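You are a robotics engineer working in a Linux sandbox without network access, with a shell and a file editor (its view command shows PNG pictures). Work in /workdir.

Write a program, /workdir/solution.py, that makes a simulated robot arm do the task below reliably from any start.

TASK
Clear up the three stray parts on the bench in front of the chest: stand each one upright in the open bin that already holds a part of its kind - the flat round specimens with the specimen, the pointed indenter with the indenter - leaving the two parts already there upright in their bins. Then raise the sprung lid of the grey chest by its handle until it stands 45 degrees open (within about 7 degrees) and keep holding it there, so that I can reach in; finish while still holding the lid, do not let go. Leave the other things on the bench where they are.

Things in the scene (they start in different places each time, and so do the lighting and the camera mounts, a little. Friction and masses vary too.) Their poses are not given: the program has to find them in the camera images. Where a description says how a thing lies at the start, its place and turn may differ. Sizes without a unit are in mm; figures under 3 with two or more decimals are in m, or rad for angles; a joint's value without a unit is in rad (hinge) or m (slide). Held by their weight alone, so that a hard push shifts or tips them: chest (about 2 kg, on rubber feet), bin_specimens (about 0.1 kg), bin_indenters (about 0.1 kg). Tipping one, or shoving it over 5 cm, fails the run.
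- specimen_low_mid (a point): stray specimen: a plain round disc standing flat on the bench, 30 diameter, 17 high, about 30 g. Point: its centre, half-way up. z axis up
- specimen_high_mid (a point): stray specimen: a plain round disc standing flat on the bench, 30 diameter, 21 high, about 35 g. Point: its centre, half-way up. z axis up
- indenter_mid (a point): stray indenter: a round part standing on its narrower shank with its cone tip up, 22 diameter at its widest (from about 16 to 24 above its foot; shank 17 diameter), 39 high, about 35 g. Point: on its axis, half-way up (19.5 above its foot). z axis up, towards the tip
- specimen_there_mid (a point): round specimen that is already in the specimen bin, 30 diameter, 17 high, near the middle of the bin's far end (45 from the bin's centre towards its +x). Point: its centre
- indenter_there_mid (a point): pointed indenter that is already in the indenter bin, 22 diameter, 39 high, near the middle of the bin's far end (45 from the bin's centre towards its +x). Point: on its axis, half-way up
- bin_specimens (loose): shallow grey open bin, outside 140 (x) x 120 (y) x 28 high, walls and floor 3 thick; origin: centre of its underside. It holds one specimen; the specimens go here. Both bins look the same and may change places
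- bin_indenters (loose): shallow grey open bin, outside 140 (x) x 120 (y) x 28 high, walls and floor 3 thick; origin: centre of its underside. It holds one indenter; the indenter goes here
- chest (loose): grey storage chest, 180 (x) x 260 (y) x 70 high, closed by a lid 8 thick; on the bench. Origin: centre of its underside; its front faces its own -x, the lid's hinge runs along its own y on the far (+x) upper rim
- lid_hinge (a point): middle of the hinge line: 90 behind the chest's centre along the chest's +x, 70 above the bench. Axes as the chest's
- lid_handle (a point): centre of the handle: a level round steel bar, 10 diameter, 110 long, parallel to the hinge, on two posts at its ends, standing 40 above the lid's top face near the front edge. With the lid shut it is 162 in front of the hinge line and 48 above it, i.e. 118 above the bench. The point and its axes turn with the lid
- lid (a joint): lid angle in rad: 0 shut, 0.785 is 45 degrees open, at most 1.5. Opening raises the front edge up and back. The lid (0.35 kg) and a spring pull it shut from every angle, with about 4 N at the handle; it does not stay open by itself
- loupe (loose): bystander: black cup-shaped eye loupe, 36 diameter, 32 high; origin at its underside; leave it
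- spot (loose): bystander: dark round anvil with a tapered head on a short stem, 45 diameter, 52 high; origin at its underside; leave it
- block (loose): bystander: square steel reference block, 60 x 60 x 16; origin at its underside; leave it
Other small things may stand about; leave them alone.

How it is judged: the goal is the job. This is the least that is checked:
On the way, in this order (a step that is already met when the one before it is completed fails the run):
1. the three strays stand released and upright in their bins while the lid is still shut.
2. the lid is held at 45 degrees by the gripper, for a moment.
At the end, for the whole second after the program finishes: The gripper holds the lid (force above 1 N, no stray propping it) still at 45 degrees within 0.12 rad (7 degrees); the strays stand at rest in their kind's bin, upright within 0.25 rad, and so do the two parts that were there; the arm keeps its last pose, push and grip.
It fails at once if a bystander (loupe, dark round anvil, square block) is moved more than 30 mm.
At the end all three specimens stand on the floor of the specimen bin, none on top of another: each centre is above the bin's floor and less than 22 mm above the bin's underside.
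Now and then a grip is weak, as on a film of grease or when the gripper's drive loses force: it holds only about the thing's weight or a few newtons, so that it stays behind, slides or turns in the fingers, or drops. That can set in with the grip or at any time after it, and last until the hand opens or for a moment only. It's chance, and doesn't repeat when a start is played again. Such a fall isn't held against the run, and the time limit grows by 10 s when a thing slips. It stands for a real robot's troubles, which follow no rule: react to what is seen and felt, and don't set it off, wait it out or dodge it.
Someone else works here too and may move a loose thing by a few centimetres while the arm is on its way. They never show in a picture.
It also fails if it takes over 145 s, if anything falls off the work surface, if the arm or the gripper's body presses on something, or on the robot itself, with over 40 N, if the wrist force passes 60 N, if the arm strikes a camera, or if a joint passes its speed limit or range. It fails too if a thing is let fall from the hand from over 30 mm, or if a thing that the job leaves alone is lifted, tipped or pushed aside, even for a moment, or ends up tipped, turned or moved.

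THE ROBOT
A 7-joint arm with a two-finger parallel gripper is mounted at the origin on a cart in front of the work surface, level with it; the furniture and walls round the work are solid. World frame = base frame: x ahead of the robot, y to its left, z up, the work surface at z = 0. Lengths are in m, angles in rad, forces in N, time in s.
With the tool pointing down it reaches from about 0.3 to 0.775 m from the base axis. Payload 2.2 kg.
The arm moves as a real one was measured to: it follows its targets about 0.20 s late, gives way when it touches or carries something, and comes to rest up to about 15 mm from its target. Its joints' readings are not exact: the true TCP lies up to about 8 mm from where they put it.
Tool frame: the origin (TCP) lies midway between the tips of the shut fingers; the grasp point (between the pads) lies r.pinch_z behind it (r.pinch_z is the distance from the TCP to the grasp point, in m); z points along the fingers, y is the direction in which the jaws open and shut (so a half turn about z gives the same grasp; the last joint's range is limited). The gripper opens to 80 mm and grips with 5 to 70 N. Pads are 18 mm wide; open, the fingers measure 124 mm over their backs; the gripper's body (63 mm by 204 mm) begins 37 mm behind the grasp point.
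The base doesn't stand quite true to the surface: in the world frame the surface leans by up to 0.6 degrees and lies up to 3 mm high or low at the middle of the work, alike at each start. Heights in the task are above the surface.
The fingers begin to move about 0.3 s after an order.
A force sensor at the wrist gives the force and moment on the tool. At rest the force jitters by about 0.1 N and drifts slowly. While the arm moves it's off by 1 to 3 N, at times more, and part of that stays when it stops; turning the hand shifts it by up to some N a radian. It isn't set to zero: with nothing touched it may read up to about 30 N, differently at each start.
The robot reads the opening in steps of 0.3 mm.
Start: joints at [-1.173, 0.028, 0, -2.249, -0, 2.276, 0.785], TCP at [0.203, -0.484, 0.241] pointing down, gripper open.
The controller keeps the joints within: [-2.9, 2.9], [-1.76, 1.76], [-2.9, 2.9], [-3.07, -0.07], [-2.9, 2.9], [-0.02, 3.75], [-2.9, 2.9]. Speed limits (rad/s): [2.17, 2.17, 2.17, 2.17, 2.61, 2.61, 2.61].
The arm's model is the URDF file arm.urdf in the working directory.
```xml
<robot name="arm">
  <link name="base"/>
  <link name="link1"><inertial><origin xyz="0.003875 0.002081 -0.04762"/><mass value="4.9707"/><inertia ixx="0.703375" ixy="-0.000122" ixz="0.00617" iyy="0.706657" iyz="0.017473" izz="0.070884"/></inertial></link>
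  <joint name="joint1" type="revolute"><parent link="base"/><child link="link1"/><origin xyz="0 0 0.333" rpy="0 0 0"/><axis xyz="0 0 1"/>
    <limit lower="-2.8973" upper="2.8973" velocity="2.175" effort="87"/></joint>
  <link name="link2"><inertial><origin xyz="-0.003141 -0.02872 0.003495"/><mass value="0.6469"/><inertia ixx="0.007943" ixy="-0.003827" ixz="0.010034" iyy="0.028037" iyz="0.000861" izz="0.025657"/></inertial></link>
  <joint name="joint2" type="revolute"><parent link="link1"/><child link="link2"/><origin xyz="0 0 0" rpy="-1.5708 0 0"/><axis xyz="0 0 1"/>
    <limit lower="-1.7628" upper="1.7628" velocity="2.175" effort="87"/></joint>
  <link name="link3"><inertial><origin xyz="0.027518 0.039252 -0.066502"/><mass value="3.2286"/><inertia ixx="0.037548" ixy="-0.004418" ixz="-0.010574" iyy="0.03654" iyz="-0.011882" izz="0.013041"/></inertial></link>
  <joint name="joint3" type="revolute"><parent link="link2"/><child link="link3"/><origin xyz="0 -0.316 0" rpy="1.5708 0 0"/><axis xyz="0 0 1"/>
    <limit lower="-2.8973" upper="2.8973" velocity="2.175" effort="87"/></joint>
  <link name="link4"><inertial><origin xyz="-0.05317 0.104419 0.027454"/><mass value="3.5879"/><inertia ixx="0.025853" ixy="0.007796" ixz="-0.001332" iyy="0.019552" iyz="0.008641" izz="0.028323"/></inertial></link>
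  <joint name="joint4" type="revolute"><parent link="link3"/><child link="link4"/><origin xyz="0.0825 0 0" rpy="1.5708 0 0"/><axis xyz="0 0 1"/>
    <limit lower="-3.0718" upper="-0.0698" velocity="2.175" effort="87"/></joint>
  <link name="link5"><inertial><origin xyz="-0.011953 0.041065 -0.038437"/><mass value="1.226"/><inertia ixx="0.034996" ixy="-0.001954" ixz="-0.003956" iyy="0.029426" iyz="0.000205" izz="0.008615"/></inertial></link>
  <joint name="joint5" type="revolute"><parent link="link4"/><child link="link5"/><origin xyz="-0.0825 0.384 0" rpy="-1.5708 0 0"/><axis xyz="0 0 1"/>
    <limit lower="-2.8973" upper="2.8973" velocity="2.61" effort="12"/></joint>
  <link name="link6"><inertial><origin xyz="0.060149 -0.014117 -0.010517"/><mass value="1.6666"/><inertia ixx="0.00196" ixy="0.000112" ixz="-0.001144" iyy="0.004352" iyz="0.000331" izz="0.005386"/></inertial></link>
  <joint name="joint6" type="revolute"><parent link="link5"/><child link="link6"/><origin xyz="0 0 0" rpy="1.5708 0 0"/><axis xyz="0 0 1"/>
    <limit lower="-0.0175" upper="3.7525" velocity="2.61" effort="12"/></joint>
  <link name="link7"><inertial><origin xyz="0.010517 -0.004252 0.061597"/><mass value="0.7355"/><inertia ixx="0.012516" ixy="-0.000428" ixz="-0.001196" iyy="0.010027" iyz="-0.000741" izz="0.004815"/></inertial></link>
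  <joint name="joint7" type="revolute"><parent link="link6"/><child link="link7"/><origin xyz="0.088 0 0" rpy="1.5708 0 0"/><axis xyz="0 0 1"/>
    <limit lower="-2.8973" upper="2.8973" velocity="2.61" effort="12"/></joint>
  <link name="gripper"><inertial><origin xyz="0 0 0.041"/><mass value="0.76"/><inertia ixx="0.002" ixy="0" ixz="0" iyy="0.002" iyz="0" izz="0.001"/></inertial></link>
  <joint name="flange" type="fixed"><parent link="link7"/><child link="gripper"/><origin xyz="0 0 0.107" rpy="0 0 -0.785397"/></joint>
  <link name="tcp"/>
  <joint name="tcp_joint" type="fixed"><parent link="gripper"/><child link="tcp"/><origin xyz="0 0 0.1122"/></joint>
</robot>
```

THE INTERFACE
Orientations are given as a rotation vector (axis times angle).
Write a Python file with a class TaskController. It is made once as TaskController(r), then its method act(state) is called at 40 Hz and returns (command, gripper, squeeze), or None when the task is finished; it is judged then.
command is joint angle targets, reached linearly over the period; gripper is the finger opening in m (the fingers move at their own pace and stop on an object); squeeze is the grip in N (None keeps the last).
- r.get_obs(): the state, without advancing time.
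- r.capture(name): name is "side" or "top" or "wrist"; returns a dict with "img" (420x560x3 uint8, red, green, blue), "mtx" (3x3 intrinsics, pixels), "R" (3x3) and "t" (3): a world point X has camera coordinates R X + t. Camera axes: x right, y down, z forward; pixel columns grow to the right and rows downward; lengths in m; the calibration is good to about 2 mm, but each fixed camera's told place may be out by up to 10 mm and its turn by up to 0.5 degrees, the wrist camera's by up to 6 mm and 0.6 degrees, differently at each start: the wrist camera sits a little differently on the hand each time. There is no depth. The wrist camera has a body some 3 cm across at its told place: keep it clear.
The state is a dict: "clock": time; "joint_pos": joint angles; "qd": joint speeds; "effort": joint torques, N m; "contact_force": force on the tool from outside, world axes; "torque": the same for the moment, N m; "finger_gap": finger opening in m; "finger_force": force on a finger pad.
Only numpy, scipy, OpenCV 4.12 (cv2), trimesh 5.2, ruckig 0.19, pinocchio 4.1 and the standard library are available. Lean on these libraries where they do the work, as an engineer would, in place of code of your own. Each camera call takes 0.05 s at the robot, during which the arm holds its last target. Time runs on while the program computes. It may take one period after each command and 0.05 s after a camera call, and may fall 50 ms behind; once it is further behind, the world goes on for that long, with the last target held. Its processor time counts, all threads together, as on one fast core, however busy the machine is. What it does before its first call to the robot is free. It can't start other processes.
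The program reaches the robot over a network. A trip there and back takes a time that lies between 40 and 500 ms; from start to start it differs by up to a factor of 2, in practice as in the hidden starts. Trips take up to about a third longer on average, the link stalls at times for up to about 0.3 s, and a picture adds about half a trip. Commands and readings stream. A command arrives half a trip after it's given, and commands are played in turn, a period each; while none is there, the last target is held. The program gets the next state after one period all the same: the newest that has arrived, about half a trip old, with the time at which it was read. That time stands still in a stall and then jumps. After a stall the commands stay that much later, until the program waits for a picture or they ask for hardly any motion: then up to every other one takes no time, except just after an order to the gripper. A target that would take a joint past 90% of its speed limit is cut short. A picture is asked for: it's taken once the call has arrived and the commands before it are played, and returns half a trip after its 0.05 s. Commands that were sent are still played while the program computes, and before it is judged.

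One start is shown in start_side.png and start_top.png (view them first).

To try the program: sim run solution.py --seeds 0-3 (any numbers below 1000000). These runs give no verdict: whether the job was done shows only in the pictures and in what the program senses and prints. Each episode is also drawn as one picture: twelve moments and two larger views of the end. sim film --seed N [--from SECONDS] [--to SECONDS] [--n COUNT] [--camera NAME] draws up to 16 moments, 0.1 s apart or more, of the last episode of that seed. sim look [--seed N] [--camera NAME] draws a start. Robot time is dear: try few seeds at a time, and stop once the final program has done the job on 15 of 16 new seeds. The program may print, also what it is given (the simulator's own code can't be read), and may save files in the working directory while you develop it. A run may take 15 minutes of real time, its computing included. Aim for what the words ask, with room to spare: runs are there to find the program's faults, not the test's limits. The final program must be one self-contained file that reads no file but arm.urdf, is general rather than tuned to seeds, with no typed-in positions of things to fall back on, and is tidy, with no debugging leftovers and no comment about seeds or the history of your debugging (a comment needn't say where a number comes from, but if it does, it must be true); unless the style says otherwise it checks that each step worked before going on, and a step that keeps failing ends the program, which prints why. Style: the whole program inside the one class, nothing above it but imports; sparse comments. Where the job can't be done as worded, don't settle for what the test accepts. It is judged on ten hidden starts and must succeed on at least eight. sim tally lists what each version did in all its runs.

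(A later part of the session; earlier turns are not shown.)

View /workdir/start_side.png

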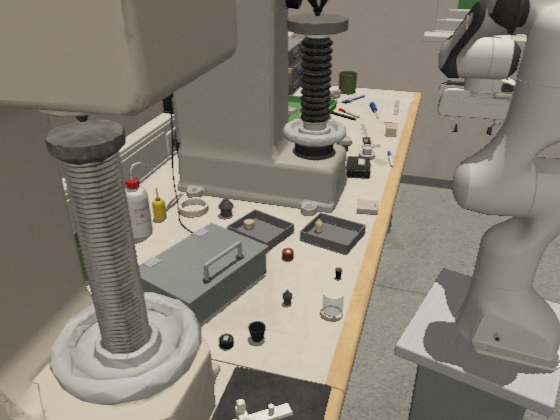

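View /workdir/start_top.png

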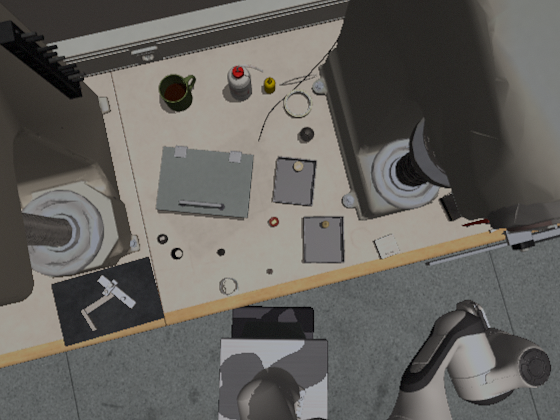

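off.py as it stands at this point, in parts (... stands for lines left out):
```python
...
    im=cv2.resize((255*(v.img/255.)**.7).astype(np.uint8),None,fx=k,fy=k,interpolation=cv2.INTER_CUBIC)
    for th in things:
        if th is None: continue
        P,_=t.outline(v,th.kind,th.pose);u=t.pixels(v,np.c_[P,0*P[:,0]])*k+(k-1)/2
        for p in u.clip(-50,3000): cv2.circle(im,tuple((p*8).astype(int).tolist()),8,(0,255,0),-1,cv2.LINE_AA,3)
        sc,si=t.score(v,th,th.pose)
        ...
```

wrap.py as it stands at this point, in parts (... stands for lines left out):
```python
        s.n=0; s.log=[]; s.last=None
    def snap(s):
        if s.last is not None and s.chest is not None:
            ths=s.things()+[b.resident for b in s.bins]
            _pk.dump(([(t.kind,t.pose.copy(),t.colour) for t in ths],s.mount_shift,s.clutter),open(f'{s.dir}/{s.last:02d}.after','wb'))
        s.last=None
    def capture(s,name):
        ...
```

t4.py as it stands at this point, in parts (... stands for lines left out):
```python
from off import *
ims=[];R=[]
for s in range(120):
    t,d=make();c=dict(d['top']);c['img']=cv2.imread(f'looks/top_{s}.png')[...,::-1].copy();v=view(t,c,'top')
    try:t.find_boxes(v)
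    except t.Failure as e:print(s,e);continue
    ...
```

```bash
cd /workdir; cp solution.py v1.py; cat > solution.py <<'E'
from types import SimpleNamespace

import cv2
import numpy as np
import pinocchio as pin
from scipy import ndimage
from scipy.spatial.transform import Rotation


class TaskController:
    """Sorts three stray parts into their bins, then holds the chest's lid 45 degrees open.

    A thing's pose is (x, y, z of what it rests on, yaw). The hand's pose is its grasp point, its
    yaw and its pitch about the jaw axis. Outlines are projected from the camera onto the plane
    z = 0 and compared with the picture there. The job is a generator that yields once a period.
    """

    class Failure(Exception):
        pass

    DT = 0.025
    TIME_LIMIT = 143.0
    GRIP = 25.0
    HOVER = 0.105

    # Arm calibration: true minus read joint angles, servo stiffness, joint friction.
    JOINT_OFFSET = np.array([0, -0.0015, 0.005, -0.005, 0.019, -0.0073, 0.034])
    JOINT_STIFFNESS = np.diag([40, 30, 50, 25, 35, 25, 10])
    FLANGE_STIFFNESS = np.diag([380, 380, 380, 14, 14, 14])
    FRICTION_MID = np.array([0.1, -1.25, 0, 0.5, 0, 0.08, 0])
    FRICTION = np.array([0.55, 1.0, 0, 0.82, 1.05, 0.58, 0.36])
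    JOINT_SPEED = np.array([1.3, 1.3, 1.3, 1.3, 1.7, 1.7, 1.7])
    PAD_CORNER = 0.0069

    # Round things as (height, radius) rings, boxes as (half length, half width, height).
    ROUND = {
        "low": np.array([(0, 0.015), (0.017, 0.015)]),
        "high": np.array([(0, 0.015), (0.021, 0.015)]),
        "indenter": np.array([(0, 0.0085), (0.014, 0.0085), (0.016, 0.011), (0.024, 0.011), (0.039, 0.001)]),
        "loupe": np.array([(0, 0.013), (0.032, 0.018)]),
    }
    BOX = {"bin": (0.07, 0.06, 0.028), "chest": (0.0935, 0.1335, 0.078)}
    GRASP_HEIGHT = {"low": 0.0135, "high": 0.014, "indenter": 0.02}
    GRASP_HEIGHT_LYING = 0.015
    BIN_FLOOR = 0.003
    # The chest's pose is that of its lid, which overhangs the front and the sides.
    CHEST_FOOT = (0.09, 0.13)
    HINGE = np.array([0.093, 0, 0.07])
    HANDLE = np.array([-0.162, 0, 0.048])
    LID_ANGLE = np.pi / 4

    # Weights on log colour whose sum rises from a part to its surroundings.
    DARK = np.array([-0.5, 1.5, 0], np.float32)
    BRASS = np.array([-2, 0, 2], np.float32)

    # Fixed furniture: the bench's front edge (point, inward normal), the near sides of two machines.
    BENCH_FRONT = np.array([(0.30, 0.0), (0.97, 0.24)])
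    MACHINES = (
        [(0.60, -0.45), (0.51, -0.255), (0.63, -0.225), (1.0, -0.125)],
        [(0.34, 0.62), (0.39, 0.455), (0.52, 0.455), (0.85, 0.54)],
    )

    def __init__(self, r):
        cv2.setNumThreads(1)
        self.model = pin.buildModelFromUrdf("arm.urdf")
        tcp = self.model.frames[self.model.getFrameId("tcp")]
        between_pads = tcp.placement * pin.SE3(np.eye(3), np.array([0, 0, -r.pinch_z]))
        self.frame = self.model.addFrame(pin.Frame("grasp", tcp.parentJoint, between_pads, pin.FrameType.OP_FRAME))
        self.data = self.model.createData()
        self.r = r
        self.state = r.get_obs()
        self.q = self.state["joint_pos"] + self.JOINT_OFFSET
        self.q_sent = self.q.copy()
        self.sliding = np.zeros(7)
        self.p, facing = self.fk(self.q)
        self.yaw, self.pitch = np.arctan2(facing[1, 0], facing[0, 0]), 0.0
        self.opening = 0.056
        self.mount_shift = np.zeros(3)
        self.held_gap = self.lost_at = None
        self.slips = 0
        self.chest = None
        self.bins, self.parts, self.others, self.clutter = [], [], [], []
        self.job = self.run()

    def act(self, state):
        self.state = state
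        if self.held_gap and self.lost_at is None and abs(state["finger_gap"] - self.held_gap) > 0.006:
            self.lost_at = self.position()
            self.slips += 1
        try:
            if state["clock"] > self.TIME_LIMIT + 10 * self.slips:
                raise self.Failure("out of time")
            next(self.job)
        except StopIteration:
            return None
        except self.Failure as reason:
            self.say(f"giving up: {reason}")
            return None
        return self.servo_target(), self.opening, self.GRIP

    def say(self, text):
        print(f"[{self.state['clock']:5.1f} s] {text}")

    # ---- the job ----

    def run(self):
        yield from self.survey()
        while self.waiting():
            while self.waiting():
                yield from self.put_away(min(self.waiting(), key=self.difficulty))
            yield from self.inspect_bins()
        yield from self.open_lid()

    def waiting(self):
        return [p for p in self.parts if not p.done]

    def difficulty(self, part):
        return 10 * part.lying + max(self.plan_grasp(part).cost, 0.25) + 0.2 * part.pose[1]

    def survey(self):
        top = self.capture("top")
        self.find_boxes(top)
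        yield from self.move([0.27, -0.30, 0.31], -0.8, speed=0.6)
        centre = np.mean([b.pose[:2] for b in self.bins], axis=0)
        over_bins = yield from self.overview(centre + [0.03, 0.02])
        front = np.clip(self.place(self.chest.pose, [-0.16, -0.09, 0])[:2], [0.42, 0.12], [0.46, 0.18])
        over_strays = yield from self.overview(front)
        self.calibrate_mount([over_bins, over_strays])
        for box in [self.chest] + self.bins:
            self.track_box(over_bins, box, slack=0.02)
        self.track_box(over_strays, self.chest, slack=0.02)
        top.eye[:2] += np.clip(np.mean([b.pose[:2] for b in self.bins], axis=0) - centre, -0.015, 0.015)
        residents = self.identify_bins(over_bins)
        self.find_strays(over_strays)
        for shift in ([0.03, -0.1], [-0.03, 0.1]):
            if len(self.parts) < 3:
                self.find_strays((yield from self.overview(front + shift)))
        if len(self.parts) < 3:
            raise self.Failure(f"found only {len(self.parts)} of the three strays")
        for part in self.parts:
            part.home = next(r.home for r in residents if self.same_kind(r, part))
        self.parts += residents
        self.find_clutter(top, over_strays)

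    def put_away(self, part):
        part.tries += 1
        if part.tries > 6:
            raise self.Failure(f"the {self.name(part)} would not go into its bin")
        placed = False
        if (yield from self.pick(part)):
            if part.lying:
                yield from self.stand_up(part)
            else:
                placed = yield from self.carry_home(part)
        quality = yield from self.locate(part)
        # A part that fell into its bin may lean on something, so it has to fit more closely.
        part.done = self.is_home(part) and (placed or quality > 0.9)
        if part.done:
            self.say(f"the {self.name(part)} stands in its bin")

    def pick(self, part):
        plan = self.plan_grasp(part)
        for _ in range(4):
            self.opening = plan.gap
            yield from self.travel(plan.p + [0, 0, self.HOVER - 0.014], plan.yaw, plan.pitch)
            view = yield from self.look()
            self.track(view, but=part)
            if not self.recognise(view, part, 0.06):
                self.say(f"the {self.name(part)} is not where it was")
                return False
            plan = self.plan_grasp(part)
            if self.is_above(plan):
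                break
        else:
            return False
        if plan.room < -0.003:
            raise self.Failure(f"no room for the hand at the {self.name(part)}")
        self.opening = plan.gap
        yield from self.move(plan.p + [0, 0, 0.08], plan.yaw, plan.pitch)
        yield from self.move(plan.p, speed=0.15)
        yield from self.settle_at(plan.p)
        if not (yield from self.grip(self.diameter(part))):
            self.say(f"no firm grip on the {self.name(part)}")
            yield from self.release(plan.gap)
            yield from self.rise(plan.p[2] + 0.09)
            return False
        part.hang = self.position()[2] - part.pose[2]
        return True

    def carry_home(self, part):
        plan = self.plan_place(part)
        yield from self.travel([*plan.p[:2], self.HOVER + 0.01], plan.yaw, plan.pitch, carried=part)
        for _ in range(4):
            if self.lost_at is not None:
                break
            view = yield from self.look()
            self.track(view, but=part)
            plan = self.plan_place(part)
            if part.home.seen is view and self.is_above(plan):
                break
            yield from self.move([*plan.p[:2], self.p[2] + (0 if part.home.seen is view else 0.04)], plan.yaw)
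        else:
            raise self.Failure("lost sight of the bin")
        if plan.room < -0.003:
            raise self.Failure(f"no room for the {self.name(part)} in its bin")
        yield from self.move(plan.p + [0, 0, 0.07], plan.yaw)
        placed = yield from self.set_down(part, plan.p)
        yield from self.rise(self.HOVER + 0.01)
        return placed

    def set_down(self, part, spot):
        """Lowers the part until the wrist feels it land, and lets go. False if it slipped out first."""
        free = self.state["contact_force"][2]
        yield from self.move(spot + [0, 0, 0.01], speed=0.15)
        for depth in (0.004, 0.009, 0.014, 0.019):
            yield from self.move(spot - [0, 0, depth], speed=0.04)
            yield from self.settle()
            if self.lost_at is not None or self.state["contact_force"][2] - free > 2:
                break
        else:
            raise self.Failure(f"felt nothing under the {self.name(part)}")
        landed = self.lost_at is None
        if landed:
            part.pose[:3] = [*self.position()[:2], spot[2] - part.hang]
            yield from self.move([*self.p[:2], self.position()[2]])
        else:
            self.say(f"the {self.name(part)} slipped out of the fingers")
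            part.pose[:2] = self.lost_at[:2]
        yield from self.release(self.diameter(part) + 0.014)
        return landed

    def stand_up(self, part):
        """Lays a toppled part on free bench, grips it with the hand leaning over its top, and swings it up."""
        self.say(f"standing the {self.name(part)} up again")
        before, after = (-0.61, 0.82) if np.cos(self.yaw - part.pose[3]) > 0 else (0.82, -0.61)
        first = self.plan_lean(part, before, self.GRASP_HEIGHT_LYING)
        yield from self.travel(first.p + [0, 0, 0.07], first.yaw, carried=part)
        if (yield from self.set_down(part, first.p)):
            middle = part.pose[:3] + [0, 0, self.GRASP_HEIGHT_LYING + 0.001]
            yield from self.move(middle + [0, 0, 0.003], pitch=before)
            yield from self.move(middle)
            yield from self.settle_at(middle)
            if (yield from self.grip(self.diameter(part))):
                part.hang = self.GRASP_HEIGHT[part.kind]
                second = self.plan_lean(part, after, part.hang)
                yield from self.travel(second.p + [0, 0, 0.06], second.yaw, after, carried=part)
                part.lying = not (yield from self.set_down(part, second.p))
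            else:
                yield from self.release(self.diameter(part) + 0.014)
        yield from self.rise(self.HOVER + 0.02)
        yield from self.travel(self.p, self.yaw)

    def locate(self, part):
        """Looks for a part where it should be, then from higher and higher up. Returns the fit's quality."""
        for height in (None, 0.22, 0.36):
            if height:
                yield from self.travel([*part.pose[:2], height], self.yaw if height < 0.3 else 0)
            elif np.linalg.norm(self.p[:2] - part.pose[:2]) > 0.03:
                continue
            view = yield from self.look()
            self.track(view, but=part)
            quality = self.recognise(view, part, 0.5 * self.p[2])
            if quality:
                return quality
        for shift in ([0.08, 0], [-0.06, 0.1], [-0.06, -0.1]):
            view = yield from self.overview(np.clip(part.pose[:2] + shift, [0.4, -0.08], [0.6, 0.22]))
            quality = self.recognise(view, part, 0.28)
            if quality:
                return quality
        raise self.Failure(f"cannot find the {self.name(part)}")

    def inspect_bins(self):
        for box in sorted(self.bins, key=lambda b: np.linalg.norm(b.pose[:2] - self.p[:2])):
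            yaw = np.clip(self.yaw, 0, 1.5)
            yield from self.travel(box.pose[:3] + self.turn(yaw) @ [-0.02, -0.02, 0.19], yaw)
            view = yield from self.look()
            self.track_box(view, box)
            for part in self.parts:
                if part.home is box:
                    if not self.recognise(view, part, 0.08):
                        yield from self.locate(part)
                    part.done = self.is_home(part)
                    if not part.done:
                        self.say(f"the {self.name(part)} no longer stands in its bin")

    def open_lid(self):
        self.opening = 0.05
        for _ in range(5):
            if (yield from self.grip_handle()):
                if (yield from self.raise_lid()):
                    return
                self.say("the grip on the handle gave way")
            yield from self.release(0.05)
            yield from self.rise(self.p[2] + 0.05)
        raise self.Failure("could not keep hold of the lid's handle")

    def grip_handle(self):
        for height, ahead in ((0.21, 0.06), (0.07, 0), (0.07, 0), (0.07, 0)):
            bar = self.handle(0)
            yield from self.travel(bar + self.turn(self.chest.pose[3]) @ [ahead, 0, height],
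                                   self.chest.pose[3] + np.pi / 2)
            view = yield from self.look()
            self.track_box(view, self.chest)
            if not ahead and self.chest.seen is view and np.linalg.norm(self.handle(0) - bar) < 0.008:
                break
        else:
            self.say("the lid is not seen clearly")
            return False
        grasp = self.handle(0) - [0, 0, 0.001]
        yield from self.move(grasp, self.chest.pose[3] + np.pi / 2, speed=0.15)
        yield from self.settle_at(grasp)
        return (yield from self.grip(0.01))

    def raise_lid(self):
        offset = self.position() - self.handle(0)
        angles = np.linspace(0, 1.2, 601)
        arc = np.array([self.handle(a) for a in angles]) + offset

        def angle_at(p):
            return angles[np.linalg.norm(arc - p, axis=1).argmin()]

        def swing(end):
            start, yaw = angle_at(self.p), self.yaw
            yield from self.follow(lambda u: (self.handle(start + u * (end - start)) + offset, yaw, 0), speed=0.1)
            yield from self.settle()

        aim = self.LID_ANGLE
        for _ in range(4):
            yield from swing(aim)
            if self.lost_at is not None or self.state["finger_force"] < 0.4 * self.GRIP:
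                break
            angle = angle_at(self.position())
            if abs(angle - self.LID_ANGLE) < 0.025:
                self.say(f"holding the lid at {np.degrees(angle):.1f} degrees")
                return True
            aim += np.clip(self.LID_ANGLE - angle, -0.1, 0.1)
        if self.state["finger_gap"] > 0.006:
            self.held_gap, self.lost_at = self.state["finger_gap"], None
            yield from swing(0)
        return False

    # ---- the scene ----

    def thing(self, kind, pose, colour=None, lying=False):
        return SimpleNamespace(kind=kind, pose=np.array(pose, float), colour=colour, lying=lying,
                               seen=None, home=None, done=False, tries=0, hang=0.0)

    def things(self):
        return [self.chest] + self.bins + self.parts + self.others

    def name(self, part):
        return "indenter" if part.kind == "indenter" else f"{part.kind} specimen"

    def same_kind(self, a, b):
        return (a.kind == "indenter") == (b.kind == "indenter")

    def diameter(self, part):
        return 2 * self.ROUND[part.kind][:, 1].max()

    def turn(self, yaw):
        c, s = np.cos(yaw), np.sin(yaw)
        return np.array([[c, -s, 0], [s, c, 0], [0, 0, 1]])

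    def place(self, pose, local):
        return pose[:3] + np.asarray(local) @ self.turn(pose[3]).T

    def outside(self, box, points):
        """How far points lie outside a box's footprint (negative within)."""
        local = (points[..., :2] - box.pose[:2]) @ self.turn(box.pose[3])[:2, :2]
        return (np.abs(local) - self.BOX[box.kind][:2]).max(axis=-1)

    def ground(self, pose):
        if self.outside(self.chest, pose) < 0:
            return self.BOX["chest"][2]
        return self.BIN_FLOOR * any(self.outside(b, pose) < 0 for b in self.bins)

    def is_home(self, part):
        return (not part.lying and self.outside(part.home, part.pose) < -0.008
                and part.pose[2] < self.BIN_FLOOR + 0.009)

    def handle(self, angle):
        return self.place(self.chest.pose, self.HINGE + pin.exp3(np.array([0, angle, 0.0])) @ self.HANDLE)

    # ---- room for the hand ----

    def obstacles(self, ignore, around, radius):
        """Groups of (x, y, top) points near a place, and for each group whether its shape is known."""
        def line(corners):
            corners = np.array(corners, float)
            return np.vstack([np.linspace(a, b, 2 + int(np.linalg.norm(b - a) / 0.008))
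                              for a, b in zip(corners, corners[1:])])

        known = [line([(x, y, 0.4) for x, y in side]) for side in self.MACHINES]
        bar = self.HINGE + self.HANDLE + [0, 0, 0.006]
        known.append(self.place(self.chest.pose, line([bar - [0.005, 0.06, 0], bar - [0.005, -0.06, 0]])))
        for thing in self.things():
            if thing.kind in self.BOX:
                x, y, z = self.BOX[thing.kind]
                local = line([(x, y, z), (-x, y, z), (-x, -y, z), (x, -y, z), (x, y, z)])
            else:
                radius_top = (0.02, 0.03) if thing.lying else (self.diameter(thing) / 2, self.ROUND[thing.kind][-1, 0])
                local = np.c_[self.directions(12) * radius_top[0], np.full(12, radius_top[1])]
            if thing is not ignore:
                known.append(self.place(thing.pose, local))
        near = []
        for i, points in enumerate(known + self.clutter):
            distance = np.linalg.norm(points[:, :2] - around[:2], axis=1)
            near.append((points[distance <= max(radius, distance.min())], i < len(known)))
        return [points for points, _ in near], np.array([flag for _, flag in near])

    def clearances(self, places, yaws, pitches, gap, groups, hang=0.0):
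        """Distance from the hand to each group for each hand pose, negative for a collision."""
        # Centre x, y, half sizes x, y and underside above the grasp point: fingers, body, camera, wrist, load.
        blocks = [(0, 0, 0.011, gap / 2 + 0.013, -0.009), (0, 0, 0.013, gap / 2 + 0.022, 0.013),
                  (0, 0, 0.032, 0.102, 0.037), (0.07, 0.022, 0.019, 0.019, 0.063),
                  (0, 0, 0.055, 0.055, 0.1), (0, 0, 0.015, 0.015, -hang)]
        if np.any(pitches):
            groups = [np.vstack([g * [1, 1, k] for k in (1, 0.8, 0.6, 0.4, 0.2)]) for g in groups]
        if np.abs(pitches).max() > 0.4:
            blocks.append((0, 0, 0.11, 0.11, 0.15))
        d = np.vstack(groups).astype(np.float32) - np.reshape(places, (-1, 1, 3)).astype(np.float32)
        c, s, cp, sp = (np.reshape(f(a), (-1, 1)).astype(np.float32) for a in (yaws, pitches) for f in (np.cos, np.sin))
        ahead, y = c * d[..., 0] + s * d[..., 1], c * d[..., 1] - s * d[..., 0]
        x, z = cp * ahead + sp * d[..., 2], cp * d[..., 2] - sp * ahead
        room = np.min([np.maximum(np.maximum(np.abs(x - bx) - hx, np.abs(y - by) - hy), bz - z)
                       for bx, by, hx, hy, bz in blocks], axis=0)
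        return np.minimum.reduceat(room, np.cumsum([0] + [len(g) for g in groups[:-1]]), axis=1)

    def hand_plans(self, spot, yaws, pitch, gap, part, penalty=0.0):
        """Rates hand poses at a spot by how close they come to things and how far the hand must turn."""
        yaws = yaws[np.abs(np.arctan2(spot[1], spot[0]) + np.pi / 4 - yaws) < 2.72]
        groups, known = self.obstacles(part, spot, 0.16 + 0.25 * abs(pitch))
        room = self.clearances(spot, yaws, pitch, gap, groups)
        squeeze = np.clip(1 - room / 0.022, 0, None)
        cost = np.where(known, squeeze ** 3, 0.7 * np.minimum(squeeze, 1.5) ** 2).sum(axis=1) + penalty
        room = room[:, known].min(axis=1)
        cost += 3 * (room < 0.002) + 0.03 * np.abs(yaws - self.yaw)
        return [SimpleNamespace(p=spot, yaw=y, pitch=pitch, gap=gap, room=r, cost=c) for y, r, c in zip(yaws, room, cost)]

    def yaws(self, degrees):
        return self.yaw + np.radians(np.arange(-360, 361, degrees))

    def plan_grasp(self, part):
        if part.lying:
            spot = part.pose[:3] + [0, 0, self.GRASP_HEIGHT_LYING]
            yaws = part.pose[3] + np.pi * np.arange(-4, 5)
        else:
            spot, yaws = part.pose[:3] + [0, 0, self.GRASP_HEIGHT[part.kind]], self.yaws(2.5)
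        plans = []
        for slack, pitch, penalty in ((0.026, 0, 0), (0.016, 0, 0.1), (0.02, -0.3, 0.25), (0.02, 0.3, 0.25)):
            if all(p.cost > penalty for p in plans) and not (pitch and part.lying):
                plans += self.hand_plans(spot, yaws, pitch, self.diameter(part) + slack, part, penalty)
        return min(plans, key=lambda p: p.cost)

    def plan_place(self, part):
        # Specimens go to either side, so that the first leaves room for the second.
        across = (-0.025, 0, 0.025) if part.kind == "indenter" else (-0.028, -0.022, 0.022, 0.028)
        local = [(x, y, self.BIN_FLOOR + part.hang) for x in (-0.034, -0.022, -0.01, 0.002) for y in across]
        plans = [plan for spot in self.place(part.home.pose, local)
                 for plan in self.hand_plans(spot, self.yaws(10 if self.pitch else 5), self.pitch, self.diameter(part) + 0.014,
                                             part, 3 * np.linalg.norm(spot[:2] - self.p[:2]))]
        return min(plans, key=lambda p: p.cost)

    def plan_lean(self, part, pitch, height):
        """A place on the open bench where the hand can lean steeply."""
        corner, inward = self.BENCH_FRONT
        spots = [np.array([*xy, height]) for xy in self.grid(self.place(self.chest.pose, [-0.17, -0.1, 0]), 0.13, 0.03).reshape(-1, 2)
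                 if (xy - corner) @ inward > 0.06 and all(self.outside(b, xy) > 0.035 for b in [self.chest] + self.bins)]
        plans = [plan for spot in spots for plan in self.hand_plans(
            spot, self.yaws(20), pitch, self.diameter(part) + 0.014, part, np.linalg.norm(spot[:2] - self.p[:2]))]
        for plan in sorted(plans, key=lambda p: p.cost):
            # Leaning towards the base would fold the arm up and straighten the wrist.
            outward = -np.sign(pitch) * np.cos(plan.yaw - np.arctan2(plan.p[1], plan.p[0]))
            groups, known = self.obstacles(part, plan.p, 0.16)
            level = self.clearances(plan.p, plan.yaw, 0, plan.gap, groups)[0, known].min()
            if min(plan.room, level) > 0.004 and outward > -0.3 and self.can_reach(plan):
                return plan
        raise self.Failure(f"no room to stand the {self.name(part)} up")

    def can_reach(self, plan):
        q = self.q
        try:
            for u in np.linspace(0, 1, 8):
                q = self.ik(self.p + u * (plan.p - self.p), self.yaw + u * (plan.yaw - self.yaw),
                            self.pitch + u * (plan.pitch - self.pitch), q)
        except self.Failure:
            return False
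        return abs(q[6]) < 2.7 and q[3] > -2.95

    def is_above(self, plan):
        return np.linalg.norm(self.p[:2] - plan.p[:2]) < 0.014 and abs(plan.yaw - self.yaw) < 0.3 and plan.pitch == self.pitch

    # ---- motion ----

    def fk(self, q):
        pin.framesForwardKinematics(self.model, self.data, q)
        frame = self.data.oMf[self.frame]
        return frame.translation.copy(), frame.rotation.copy()

    def jacobian(self, q):
        return pin.computeFrameJacobian(self.model, self.data, q, self.frame, pin.LOCAL_WORLD_ALIGNED).copy()

    def ik(self, p, yaw, pitch, q):
        wanted = Rotation.from_euler("ZYX", [yaw, -pitch, np.pi]).as_matrix()
        q, free = q.copy(), [0, 1, 3, 4, 5, 6]
        for _ in range(30):
            at, facing = self.fk(q)
            error = np.r_[p - at, pin.log3(wanted @ facing.T)]
            if np.abs(error).max() < 1e-5:
                if np.all((q > self.model.lowerPositionLimit + 0.05) & (q < self.model.upperPositionLimit - 0.05)):
                    return q
                break
            q[free] += np.clip(np.linalg.solve(self.jacobian(q)[:, free], error), -0.3, 0.3)
        raise self.Failure(f"cannot reach {np.round(p, 3)}")

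    def position(self):
        return self.fk(self.state["joint_pos"] + self.JOINT_OFFSET)[0]

    def servo_target(self):
        """The wanted joint angles plus the lead that the soft servo needs to overcome friction."""
        self.sliding = np.clip(self.sliding + np.clip((self.q - self.q_sent) / 0.001, -0.3, 0.3), -1, 1)
        self.q_sent = self.q.copy()
        jac = self.jacobian(self.q)
        jac[:3] += np.cross(jac[3:].T, -0.103 * self.fk(self.q)[1][:, 2]).T
        stiffness = jac.T @ self.FLANGE_STIFFNESS @ jac + self.JOINT_STIFFNESS
        lead = np.linalg.solve(stiffness, self.FRICTION_MID + self.FRICTION * self.sliding)
        return self.q - self.JOINT_OFFSET + lead

    def follow(self, path, speed):
        """Runs along path(u) -> (place, yaw, pitch) for u from 0 to 1; brakes if the grip is lost."""
        if self.lost_at is not None:
            return
        knots = [path(u) for u in np.linspace(0, 1, 17)]
        qs = [self.q]
        for knot in knots[1:]:
            qs.append(self.ik(*knot, qs[-1]))
        length = np.linalg.norm(np.diff([k[0] for k in knots], axis=0), axis=1).sum()
        turning = 16 * (np.abs(np.diff(qs, axis=0)) / self.JOINT_SPEED).max()
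        duration = max(np.pi / 2 * max(length / speed, turning), 2 * np.sqrt(length), np.sqrt(turning), 0.15)
        t, rate = 0.0, 1.0
        while t < 1 and rate > 0:
            t = min(1.0, t + rate * self.DT / duration)
            self.p, self.yaw, self.pitch = path((1 - np.cos(np.pi * t)) / 2)
            self.q = self.ik(self.p, self.yaw, self.pitch, self.q)
            yield
            rate -= 0.1 * (self.lost_at is not None)

    def straight(self, start, end, turning=(0, 1)):
        """A straight path between (x, y, z, yaw, pitch); the hand turns within the given part of it."""
        def path(u):
            w = np.clip((u - turning[0]) / (turning[1] - turning[0]), 0, 1)
            w = w if turning == (0, 1) else w * w * (3 - 2 * w)
            return (1 - u) * start[:3] + u * end[:3], *((1 - w) * start[3:] + w * end[3:])
        return path

    def move(self, p, yaw=None, pitch=None, speed=0.4):
        start = np.r_[self.p, self.yaw, self.pitch]
        end = np.r_[p, self.yaw if yaw is None else yaw, self.pitch if pitch is None else pitch]
        if np.abs(end - start).max() > 1e-4:
            yield from self.follow(self.straight(start, end), speed)

    def rise(self, height):
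        yield from self.move([*self.p[:2], max(height, self.p[2])], speed=0.25)

    def travel(self, p, yaw, pitch=0.0, carried=None):
        """Goes up, across and down, no higher than the things on the way demand."""
        start, end = np.r_[self.p, self.yaw, self.pitch], np.r_[p, yaw, pitch]
        groups, _ = self.obstacles(carried, (start + end) / 2, np.linalg.norm((end - start)[:2]) / 2 + 0.25)
        gap, hang = (self.diameter(carried), carried.hang) if carried else (self.opening, 0.0)
        best, best_room = None, -np.inf
        for turning in ((0, 1), (0, 0.6), (0.4, 1)):
            for height in (0.08, self.HOVER, 0.13, 0.16, 0.2):
                if best_room < 0.02:
                    floor = [-np.inf, -np.inf, height, -np.inf, -np.inf]
                    path = self.straight(np.maximum(start, floor), np.maximum(end, floor), turning)
                    places, yaws, pitches = zip(*[path(u) for u in np.linspace(0, 1, 21)])
                    room = self.clearances(places, yaws, pitches, gap, groups, hang).min()
                    if room > best_room + 0.002:
                        best, best_room = path, room
        yield from self.rise(best(0)[0][2])
        yield from self.follow(best, 0.3 if carried else 0.45)
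        yield from self.move(p, speed=0.25)

    def settle(self):
        """Waits until the last command has had time to arrive and the arm is still."""
        start, still = self.state["clock"], 0
        while (still < 3 or self.state["clock"] < start + 0.75) and self.state["clock"] < start + 2.5:
            before = self.state["clock"]
            yield
            if self.state["clock"] > before:
                still = still + 1 if np.abs(self.state["qd"]).max() < 0.015 else 0

    def settle_at(self, p):
        yield from self.settle()
        for _ in range(2):
            error = p - self.position()
            if np.linalg.norm(error) < 0.003:
                return
            yield from self.move(self.p + np.clip(error, -0.006, 0.006))
            yield from self.settle()

    def set_fingers(self, opening):
        self.opening = opening
        start, first, gaps = self.state["clock"], self.state["finger_gap"], {}
        while self.state["clock"] < start + 2.2:
            yield
            gaps[self.state["clock"]] = gap = self.state["finger_gap"]
            if abs(gap - opening) < 0.002 or abs(gap - first) > 0.003 and np.ptp(list(gaps.values())[-4:]) < 0.0004:
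                return

    def grip(self, width):
        yield from self.set_fingers(0.0)
        for _ in range(12):
            if self.state["finger_force"] < 0.6 * self.GRIP:
                yield
        gap = self.state["finger_gap"]
        if abs(gap - width) < 0.003 and self.state["finger_force"] > 0.4 * self.GRIP:
            self.held_gap = gap
        return self.held_gap is not None

    def release(self, opening):
        self.held_gap = self.lost_at = None
        yield from self.set_fingers(opening)

    # ---- pictures ----

    def overview(self, centre):
        yield from self.move([centre[0] - 0.04, centre[1] - 0.02, 0.37], 0, 0.3, speed=0.55)
        yield from self.settle()
        return self.capture("wrist")

    def look(self):
        for _ in range(16):
            yield
        return self.capture("wrist")

    def capture(self, name):
        shot = self.r.capture(name)
        self.state = self.r.get_obs()
        view = SimpleNamespace(log=cv2.GaussianBlur(np.log(shot["img"] + np.float32(15)), (0, 0), 0.6),
                               mtx=shot["mtx"], turn=shot["R"], eye=-shot["R"].T @ shot["t"], bottom=418)
        if name == "wrist":
            read_p, read_hand = self.fk(self.state["joint_pos"])
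            view.p, view.hand = self.fk(self.state["joint_pos"] + self.JOINT_OFFSET)
            view.eye = view.p + view.hand @ (read_hand.T @ (view.eye - read_p) + self.mount_shift)
            view.turn = view.turn @ read_hand @ view.hand.T
            # The fingers and their load fill the picture below this row.
            view.bottom = 285 if self.held_gap else 325
        return view

    def pixels(self, view, points):
        x = (points - view.eye) @ (view.mtx @ view.turn).T
        return x[..., :2] / x[..., 2:]

    def pixel_size(self, view, pose):
        return max(view.turn[2] @ ([*pose[:2], 0] - view.eye), 0.05) / view.mtx[0, 0]

    def sample(self, view, points, z=0.0):
        """Log colour at points of a level plane, and whether they are in sight."""
        plane = view.mtx @ view.turn @ np.c_[np.eye(3)[:, :2], [0, 0, z] - view.eye]
        uv = cv2.perspectiveTransform(points.reshape(len(points), -1, 2).astype(np.float32), plane)
        seen = (uv[..., 0] > 1) & (uv[..., 0] < 558) & (uv[..., 1] > 1) & (uv[..., 1] < view.bottom)
        colour = cv2.remap(view.log, uv, None, cv2.INTER_LINEAR, borderMode=cv2.BORDER_REPLICATE)
        return colour.reshape(*points.shape[:-1], 3), seen.reshape(points.shape[:-1])

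    def directions(self, n):
        a = np.arange(n) * 2 * np.pi / n
        return np.c_[np.cos(a), np.sin(a)]

    def grid(self, centre, half, step, yaw=0.0):
        n = int(half / step)
        return centre[:2] + (np.moveaxis(np.mgrid[-n:n + 1, -n:n + 1], 0, -1) * step) @ self.turn(yaw)[:2, :2].T

    def calibrate_mount(self, views):
        """Finds the wrist camera's shift on the hand from the inner corners of the finger pads."""
        view, gap = views[-1], self.state["finger_gap"]
        corners = view.p + np.array([[self.PAD_CORNER, s * gap / 2, self.r.pinch_z] for s in (-1, 1)]) @ view.hand.T
        gy, gx = np.gradient(np.max([v.log[..., 1] for v in views], axis=0))
        found = []
        for side, (u, v) in zip((-1, 1), self.pixels(view, corners).round().astype(int)):
            # The pad's tip edge runs level from the corner, its inner edge down from it.
            tip, inner = np.tanh(-gy / 0.3), np.tanh(-side * gx / 0.3)
            match = (np.mean([np.roll(tip, -side * k, axis=1) for k in range(3, 26)], axis=0)
                     + np.mean([np.roll(inner, (-k, k // 3 * (side > 0)), axis=(0, 1)) for k in range(2, 12)], axis=0))
            window = match[v - 45:v + 46, u - 40:u + 41]
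            dv, du = np.unravel_index(window.argmax(), window.shape)
            found.append((u + du - 40 - side, v + dv - 46, window.max()))
        found, shift = np.array(found), np.zeros(3)
        for _ in range(3):
            at = [self.pixels(view, corners - view.hand @ (shift + d)).ravel() for d in np.eye(4)[:, :3] * 1e-4]
            shift += np.linalg.lstsq((np.array(at[:3]) - at[3]).T / 1e-4, found[:, :2].ravel() - at[3], rcond=None)[0]
        if found[:, 2].min() < 0.6 or abs(found[0, 1] - found[1, 1]) > 5 or np.linalg.norm(shift) > 0.011:
            self.say("finger pads not seen clearly; using the camera's told place")
            return
        self.mount_shift = shift
        for v in views:
            v.eye = v.eye + v.hand @ shift

    def outline(self, view, thing, pose):
        """Silhouette points and outward normals. Round things may come with many poses of one yaw."""
        if thing.kind in self.BOX:
            return self.box_outline(view, thing.kind, pose)
        if thing.lying:
            return self.lying_outline(view, thing, pose)
        z, radius = self.ROUND[thing.kind].T
        normals = self.directions(32)
        scale = view.eye[2] / (view.eye[2] - z - pose[..., 2:3])
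        centres = (pose[..., None, :2] - view.eye[:2]) * scale[..., None]
        ring = (centres @ normals.T + (radius * scale)[..., None]).argmax(axis=-2)[..., None]
        radii = np.take_along_axis((radius * scale)[..., None], ring, axis=-2)
        return view.eye[:2] + np.take_along_axis(centres, ring, axis=-2) + radii * normals, normals

    def lying_outline(self, view, part, pose):
        """A part on its side with its top towards the pose's yaw; the pose is under its grasp point."""
        along, radius = self.ROUND[part.kind].T
        along, middle = along - self.GRASP_HEIGHT[part.kind], np.reshape(pose, (-1, 4)).mean(axis=0)
        turn, axis_height = self.turn(middle[3]), radius.max()
        ray = (middle[:3] + [0, 0, axis_height] - view.eye) @ turn
        across = np.array([0, -ray[2], ray[1]]) / np.hypot(ray[1], ray[2])
        x = np.linspace(along[0] + 0.002, along[-1] - 0.002, 11)
        r = np.interp(x, along, radius)
        local, normals = [], []
        for side in (-1, 1):
            local += [np.outer(x, [1, 0, 0]) + side * np.outer(r, across)]
            normals += [np.c_[-np.gradient(r, x), np.full(11, side)]]
        for end, side in ((0, -1), (-1, 1)):
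            y = np.linspace(-0.7, 0.7, 5 if radius[end] > 0.004 else 1)
            bulge = np.cross([1, 0, 0], across) * side * np.sign(ray[0])
            local += [[along[end], 0, 0] + radius[end] * (np.outer(y, across) + np.outer(np.sqrt(1 - y * y), bulge))]
            normals += [np.tile([side, 0], (len(y), 1))]
        points = pose[..., None, :3] + (np.vstack(local) + [0, 0, axis_height]) @ turn.T
        normals = np.vstack(normals) @ turn[:2, :2].T
        return self.onto_plane(view, points), normals / np.linalg.norm(normals, axis=1, keepdims=True)

    def box_outline(self, view, kind, pose):
        *half, top = self.BOX[kind]
        normals = np.repeat(self.directions(4), 28, axis=0)
        unit = normals + np.tile(np.linspace(-0.92, 0.92, 28), 4)[:, None] * normals[:, ::-1]
        foot = unit * self.CHEST_FOOT + [self.HINGE[0] - self.CHEST_FOOT[0], 0] if kind == "chest" else unit * half
        upper, lower = (self.onto_plane(view, self.place(pose, np.c_[ring, np.full(len(ring), z)]))
                        for ring, z in ((unit * half, top), (foot, 0)))
        normals = normals @ self.turn(pose[3])[:2, :2].T
        # Where a wall shows from outside, every other point lies on its foot.
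        on_foot = (((lower - upper) * normals).sum(axis=1) > 0) & (np.arange(len(unit)) % 2 == 0)
        return np.where(on_foot[:, None], lower, upper), normals

    def onto_plane(self, view, points):
        return view.eye[:2] + (points[..., :2] - view.eye[:2]) * view.eye[2] / (view.eye[2] - points[..., 2:])

    def contrast(self, step, colour):
        return np.sqrt(np.einsum("...i,...i", step, step) / 3) if colour is None else step @ colour

    def score(self, view, thing, pose, reach=1.2):
        """The share of the outline in sight that lies on an edge, and the share that is in sight."""
        points, normals = self.outline(view, thing, pose)
        step = normals * reach * self.pixel_size(view, np.reshape(pose, (-1, 4)).mean(axis=0))
        outer, seen = self.sample(view, points + step)
        edge = np.tanh(self.contrast(outer - self.sample(view, points - step)[0], thing.colour) / 0.15)
        return (edge * seen).sum(axis=-1) / np.maximum(seen.sum(axis=-1), 1), seen.mean(axis=-1)

    def refine(self, view, thing, start, slack):
        """Robust Gauss-Newton fit of an outline to the nearest edges."""
        pose, pixel = start.copy(), self.pixel_size(view, start)
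        leeway = [0.01, 0.01, 0.0001 if thing.kind == "bin" else 0.001, 0.3 if thing.lying else 0.05]
        prior = np.diag(1 / np.square(leeway))
        for reach in np.geomspace(max(slack / pixel, 3), 3, 4):
            points, normals = self.outline(view, thing, pose)
            t = np.arange(-int(2 * reach) - 2, int(2 * reach) + 3) / 2
            colour, seen = self.sample(view, points[:, None] + normals[:, None] * (t * pixel)[:, None])
            t, step = t[2:-2], colour[:, 4:] - colour[:, :-4]
            edge = self.contrast(step, thing.colour)
            peak = (np.tanh(edge / 0.5) * np.exp(-0.5 * (t / reach) ** 2)).argmax(axis=1)
            rows = np.arange(len(peak))
            # Edges are centred in linear light, where they lean least towards their dark side.
            light = np.exp(2.2 * colour)
            mass = np.square(light[:, 4:] - light[:, :-4]).sum(axis=2) * (np.abs(t - t[peak, None]) <= 2) + 1e-9
            offset = (mass @ t / mass.sum(axis=1) + 0.3 * np.sign(step[rows, peak, 1])) * pixel
            trust = np.clip(edge[rows, peak] / 0.15 - 0.3, 0, 1) * seen[rows, peak + 2] / (1.5 * pixel) ** 2
            jac = np.stack([((self.outline(view, thing, pose + d)[0] - points) * normals).sum(axis=1) / 1e-6
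                            for d in np.eye(4) * 1e-6], axis=1).clip(-3, 3)
            change = np.zeros(4)
            for spread in np.geomspace(reach, max(0.7, reach / 6), 5):
                weighted = jac.T * trust / (1 + ((offset - jac @ change) / (spread * pixel)) ** 2) ** 2
                change = np.linalg.solve(weighted @ jac + prior, weighted @ offset + prior @ (start - pose))
            pose += change
        return pose

    def fit(self, view, thing, starts, slack=0.005):
        """The best of the fits from several starts, as (quality, pose)."""
        best = 0, None
        for start in starts:
            pose = self.refine(view, thing, start, slack)
            quality, sight = self.score(view, thing, pose)
            quality *= min(1, sight / (0.1 if thing.kind in self.BOX else 0.75))
            if quality > best[0] and abs(pose[2] - start[2]) < 0.008:
                best = quality, pose
        return best

    def box_starts(self, view, kind, centre, half, yaws, step, count):
        *size, top = self.BOX[kind]
        nx, ny = (np.array(size) / step).round().astype(int)
        peaks = []
        for yaw in yaws:
            points = self.grid(centre, half + max(size) + step, step, yaw)
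            colour, seen = self.sample(view, points, top)
            edges = [np.where(seen, np.tanh(self.contrast(g, None) / 0.06), 0.3) for g in np.gradient(colour, axis=(0, 1))]
            ends = ndimage.uniform_filter1d(ndimage.maximum_filter1d(edges[0], 2, axis=0), 2 * ny, axis=1)
            sides = ndimage.uniform_filter1d(ndimage.maximum_filter1d(edges[1], 2, axis=1), 2 * nx, axis=0)
            total = np.roll(ends, nx, 0) * np.roll(ends, -nx, 0) * np.roll(sides, ny, 1) * np.roll(sides, -ny, 1)
            total[np.linalg.norm(points - centre[:2], axis=2) > half] = 0
            for _ in range(count):
                i, j = np.unravel_index(total.argmax(), total.shape)
                peaks.append((total[i, j], np.array([*points[i, j], 0, yaw])))
                total[max(i - 3, 0):i + 4, max(j - 3, 0):j + 4] = 0
        starts = []
        for _, pose in sorted(peaks, key=lambda p: -p[0]):
            if len(starts) < count and all(np.linalg.norm((pose - p) * [1, 1, 0, 0.05]) > 3 * step for p in starts):
                starts.append(pose)
        return starts

    def round_starts(self, view, thing, centre, half, count):
        pixel = self.pixel_size(view, centre)
        step = max(2 * pixel, half / 100, 0.002 * thing.lying)
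        points = self.grid(centre, half, step)
        colour, seen = self.sample(view, points, centre[2] + 0.015)
        level = ndimage.uniform_filter(colour @ thing.colour, 1 + int(0.015 / step))
        keep = np.flatnonzero(seen & (ndimage.maximum_filter(level, 1 + int(0.05 / step)) - level > 0.1))
        keep = keep[np.argsort(level.ravel()[keep])[:3000 if thing.lying else 12000]]
        if not len(keep):
            return []
        yaws = np.radians(np.arange(0, 360, 20)) if thing.lying else [0]
        sets = [np.c_[points.reshape(-1, 2)[keep], np.tile([centre[2], yaw], (len(keep), 1))] for yaw in yaws]
        quality, sight = np.hstack([self.score(view, thing, poses, reach=0.8 * step / pixel) for poses in sets])
        poses, quality, starts = np.vstack(sets), quality * np.minimum(1, sight / 0.75), []
        while len(starts) < count and quality.max() > 0.4:
            starts.append(poses[quality.argmax()].copy())
            quality[np.linalg.norm((poses - starts[-1]) * [1, 1, 0, 0.01], axis=1) < 0.015] = 0
        return starts

    # ---- finding things ----

    def find_boxes(self, top):
        centre, yaws = np.array([0.58, 0.1]), np.radians(np.arange(-45, 46, 2.5))
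        self.chest = self.thing("chest", np.zeros(4))
        quality, self.chest.pose = self.fit(top, self.chest, self.box_starts(top, "chest", centre, 0.3, yaws, 0.004, 4), 0.008)
        if quality < 0.4:
            raise self.Failure("cannot find the chest")
        rated = []
        for start in self.box_starts(top, "bin", centre, 0.38, yaws[::2], 0.004, 30):
            box = self.thing("bin", start)
            if self.outside(self.chest, start) > 0.04:
                box.pose = self.refine(top, box, start, 0.008)
                inside = max(self.find_resident(top, box, kind)[0] for kind in ("low", "indenter"))
                rated.append((self.score(top, box, box.pose)[0] + 0.5 * inside, box))
        for quality, box in sorted(rated, key=lambda r: -r[0]):
            if len(self.bins) < 2 and quality > 0.8 and all(self.outside(b, box.pose) > 0.045 for b in self.bins):
                self.bins.append(box)
        if len(self.bins) < 2:
            raise self.Failure("cannot find both bins")

    def find_resident(self, view, box, kind):
        part = self.thing(kind, [*self.place(box.pose, [0.045, 0, self.BIN_FLOOR]), 0], self.BRASS)
        quality, pose = self.fit(view, part, self.round_starts(view, part, part.pose, 0.02, 1))
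        part.pose, part.home, part.done = pose, box, True
        return quality, part

    def identify_bins(self, view):
        """Of the two ways to assign the bins, takes the one that the parts in them fit better."""
        ways = [[self.find_resident(view, box, kind) for box, kind in zip(self.bins, kinds)]
                for kinds in (("low", "indenter"), ("indenter", "low"))]
        worse, better = sorted(ways, key=lambda way: way[0][0] + way[1][0])
        if sum(q for q, _ in better) - sum(q for q, _ in worse) < 0.15 or min(q for q, _ in better) < 0.4:
            raise self.Failure("cannot tell the bins apart")
        return [part for _, part in better]

    def find_strays(self, view):
        centre, fits = np.array([*view.eye[:2], 0, 0]), []
        starts = [start for kind in ("high", "indenter", "loupe")
                  for start in self.round_starts(view, self.thing(kind, centre, self.DARK), centre, 0.28, 8)
                  if all(self.outside(box, start) > 0.005 for box in [self.chest] + self.bins)]
        for start in starts:
            for kind in self.ROUND:
                thing = self.thing(kind, start, self.DARK)
                quality, thing.pose = self.fit(view, thing, [start])
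                fits.append((quality, thing))
        for quality, thing in sorted(fits, key=lambda f: -f[0]):
            if quality < 0.8 or any(np.linalg.norm(thing.pose - t.pose) < 0.025 for t in self.parts + self.others):
                continue
            if thing.kind == "loupe":
                self.others.append(thing)
            elif sum(self.same_kind(thing, p) for p in self.parts) < (1 if thing.kind == "indenter" else 2):
                self.parts.append(thing)

    def find_clutter(self, top, view):
        """Small dark patches that belong to nothing known are taken for things to keep clear of."""
        step = 0.003
        points = self.grid(self.chest.pose - [0.05, 0.15, 0, 0], 0.4, step)
        disc = cv2.getStructuringElement(cv2.MORPH_ELLIPSE, (23, 23))
        grey = self.sample(top, points, 0.02)[0].mean(axis=2)
        surround = cv2.morphologyEx(grey, cv2.MORPH_CLOSE, disc)
        colour, seen = self.sample(view, points, 0.02)
        again = cv2.morphologyEx(colour.mean(axis=2), cv2.MORPH_BLACKHAT, disc) > 0.07
        patch = (surround - grey > 0.09) & (ndimage.binary_dilation(again, iterations=5) | ~seen)
        patch &= (points - self.BENCH_FRONT[0]) @ self.BENCH_FRONT[1] > 0
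        for thing in self.things():
            if thing.kind in self.BOX:
                patch &= self.outside(thing, points) > 0.025
            else:
                patch &= np.linalg.norm(points - thing.pose[:2], axis=2) > 0.045
        seams = ndimage.label(patch & ~ndimage.binary_opening(patch, np.ones((3, 3))), np.ones((3, 3)))[0]
        for label, extent in enumerate(ndimage.find_objects(seams), 1):
            if max(seams[extent].shape) * step > 0.08:
                patch &= seams != label
        dark_ground = cv2.dilate(grey, disc[4:-4, 4:-4]) < np.percentile(surround, 80) - 0.95
        dark_ground = ndimage.binary_dilation(dark_ground, iterations=12)
        labels, count = ndimage.label(ndimage.binary_closing(patch, iterations=2))
        for label in range(1, count + 1):
            blob = labels == label
            if blob.sum() >= 10 and not dark_ground[blob].any():
                width = min(cv2.minAreaRect(np.float32(points[blob]))[1])
                if width > 0.007:
                    rim = points[blob & ~ndimage.binary_erosion(blob)][::2]
                    self.clutter.append(np.c_[rim, np.full(len(rim), np.clip(2 * width, 0.035, 0.07))])

    def recognise(self, view, part, half=0.0):
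        """Fits a round thing where it was; failing that, searches around, also for it on its side.

        Returns the quality of the fit, or 0 if there is none.
        """
        # From straight above the two specimens look alike, so both heights are always tried.
        kinds = ("low", "high") if part.kind in ("low", "high") and part.colour is self.DARK else (part.kind,)
        rest = [t.pose[:2] for t in self.parts + self.others if t is not part]
        fits = []

        def attempt(lying, starts):
            starts = [np.array([*s[:2], self.ground(s), s[3]]) for s in starts]
            for kind in kinds:
                quality, pose = self.fit(view, self.thing(kind, part.pose, part.colour, lying), starts)
                if quality and all(np.linalg.norm(pose[:2] - other) > 0.016 for other in rest):
                    fits.append((quality + 0.002 * (kind == part.kind), pose, kind, lying))
            return max(fits, key=lambda f: f[0], default=(0,))

        best = attempt(part.lying, [part.pose])
        levels = [0] + [self.BOX["chest"][2]] * (self.outside(self.chest, part.pose) < half and part.tries > 0)
        for lying in (False, True):
            for level in levels:
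                if best[0] < 0.9 and half:
                    shape = self.thing(part.kind, [*part.pose[:2], level, 0], part.colour, lying)
                    starts = self.round_starts(view, shape, shape.pose, half, 6)
                    best = attempt(lying, [s for s in starts if all(np.linalg.norm(s[:2] - o) > 0.016 for o in rest)])
        if best[0] < 0.7:
            return 0
        quality, part.pose, part.kind, part.lying = best
        return quality

    def track_box(self, view, box, slack=0.006):
        if self.score(view, box, box.pose)[1] < 0.1:
            return
        quality, pose = self.fit(view, box, [box.pose * [1, 1, 0, 1]], slack)
        if quality < 0.93:
            yaws = box.pose[3] + np.radians(np.arange(-12, 13, 2))
            moved = self.fit(view, box, self.box_starts(view, box.kind, box.pose, 0.055, yaws, 0.002, 5))
            if moved[0] > quality + 0.05 and self.score(view, box, moved[1])[1] > 0.3:
                quality, pose = moved
        if quality > 0.6:
            for part in self.parts:
                if self.outside(box, part.pose) < 0:
                    part.pose[:3] = self.place(pose, (part.pose[:3] - box.pose[:3]) @ self.turn(box.pose[3]))
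            box.pose, box.seen = pose, view

    def track(self, view, but):
        """Brings the other things in sight up to date, since someone may have moved them."""
        for box in [self.chest] + self.bins:
            self.track_box(view, box)
        for thing in self.parts + self.others:
            if thing is not but and self.score(view, thing, thing.pose)[1] > 0.9:
                self.recognise(view, thing, 0 if thing.done or thing.lying else 0.05)
E
python3 - <<'E'
import re
s=open('off.py').read()
s=s.replace("t.outline(v,th.kind,th.pose)","t.outline(v,th,th.pose)").replace("u=t.pixels(v,np.c_[P,0*P[:,0]])*k","u=np.nan_to_num(t.pixels(v,np.c_[P,0*P[:,0]]))*k")
open('off.py','w').write(s)
s=open('wrap.py').read()
s=s.replace("s.things()+[b.resident for b in s.bins]","s.things()").replace("t.colour) for","t.colour,t.lying) for")
a=s.index("    def best_hand_pose");b=s.index("    def act")
s=s[:a]+'''    def is_above(s,p): s.plan=p; return super().is_above(p)
    def plan_lean(s,*a): s.plan=super().plan_lean(*a); return s.plan
    def info(s):
        p=s.plan
        return f'at {(1000*s.position()).round(1)} plan {(1000*p.p).round(0)} yaw {s.yaw:.2f} pitch {s.pitch:.2f} room {1000*p.room:.0f} cost {p.cost:.2f} F {(s.state["contact_force"]-s.log[0][0]["contact_force"]).round(1)}'
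    def grip(s,w):
        t=s.info(); ok=yield from super().grip(w)
        s.say(f'grip {t} gap {1000*s.state["finger_gap"]:.1f} {s.state["finger_force"]:.0f}N'); return ok
    def release(s,o):
        s.say('release '+s.info()); yield from super().release(o)
    def recognise(s,v,p,half=0):
        q=super().recognise(v,p,half)
        if half and (q<.9 or p.lying): s.say(f'  recognise {p.kind} {q:.2f} lying {p.lying} {(1000*p.pose).round(0)}')
        return q
'''+s[b:]
open('wrap.py','w').write(s)
E
cat > t4.py <<'E'
from off import *
ims=[];R=[]
for s in range(120):
    t,d=make();c=dict(d['top']);c['img']=cv2.imread(f'looks/top_{s}.png')[...,::-1].copy();v=view(t,c,'top')
    t0=time.time()
    try:t.find_boxes(v)
    except t.Failure as e:print(s,e);continue
    dt=time.time()-t0
    R.append((s,dt,t.score(v,t.chest,t.chest.pose)[0],min(t.score(v,b,b.pose)[0] for b in t.bins),min(max(t.find_resident(v,b,k)[0] for k in('low','indenter')) for b in t.bins)))
    ims.append(draw(t,v,t.things(),1)[90:320,100:420])
R=np.array(R);print(R.min(0),R.max(0));o=np.r_[R[:,2].argsort()[:12],R[:,3].argsort()[:12],R[:,4].argsort()[:5],67];print(R[o,0])
sheet([ims[i] for i in o],6,'a.png')
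E
python3 t4.py
```

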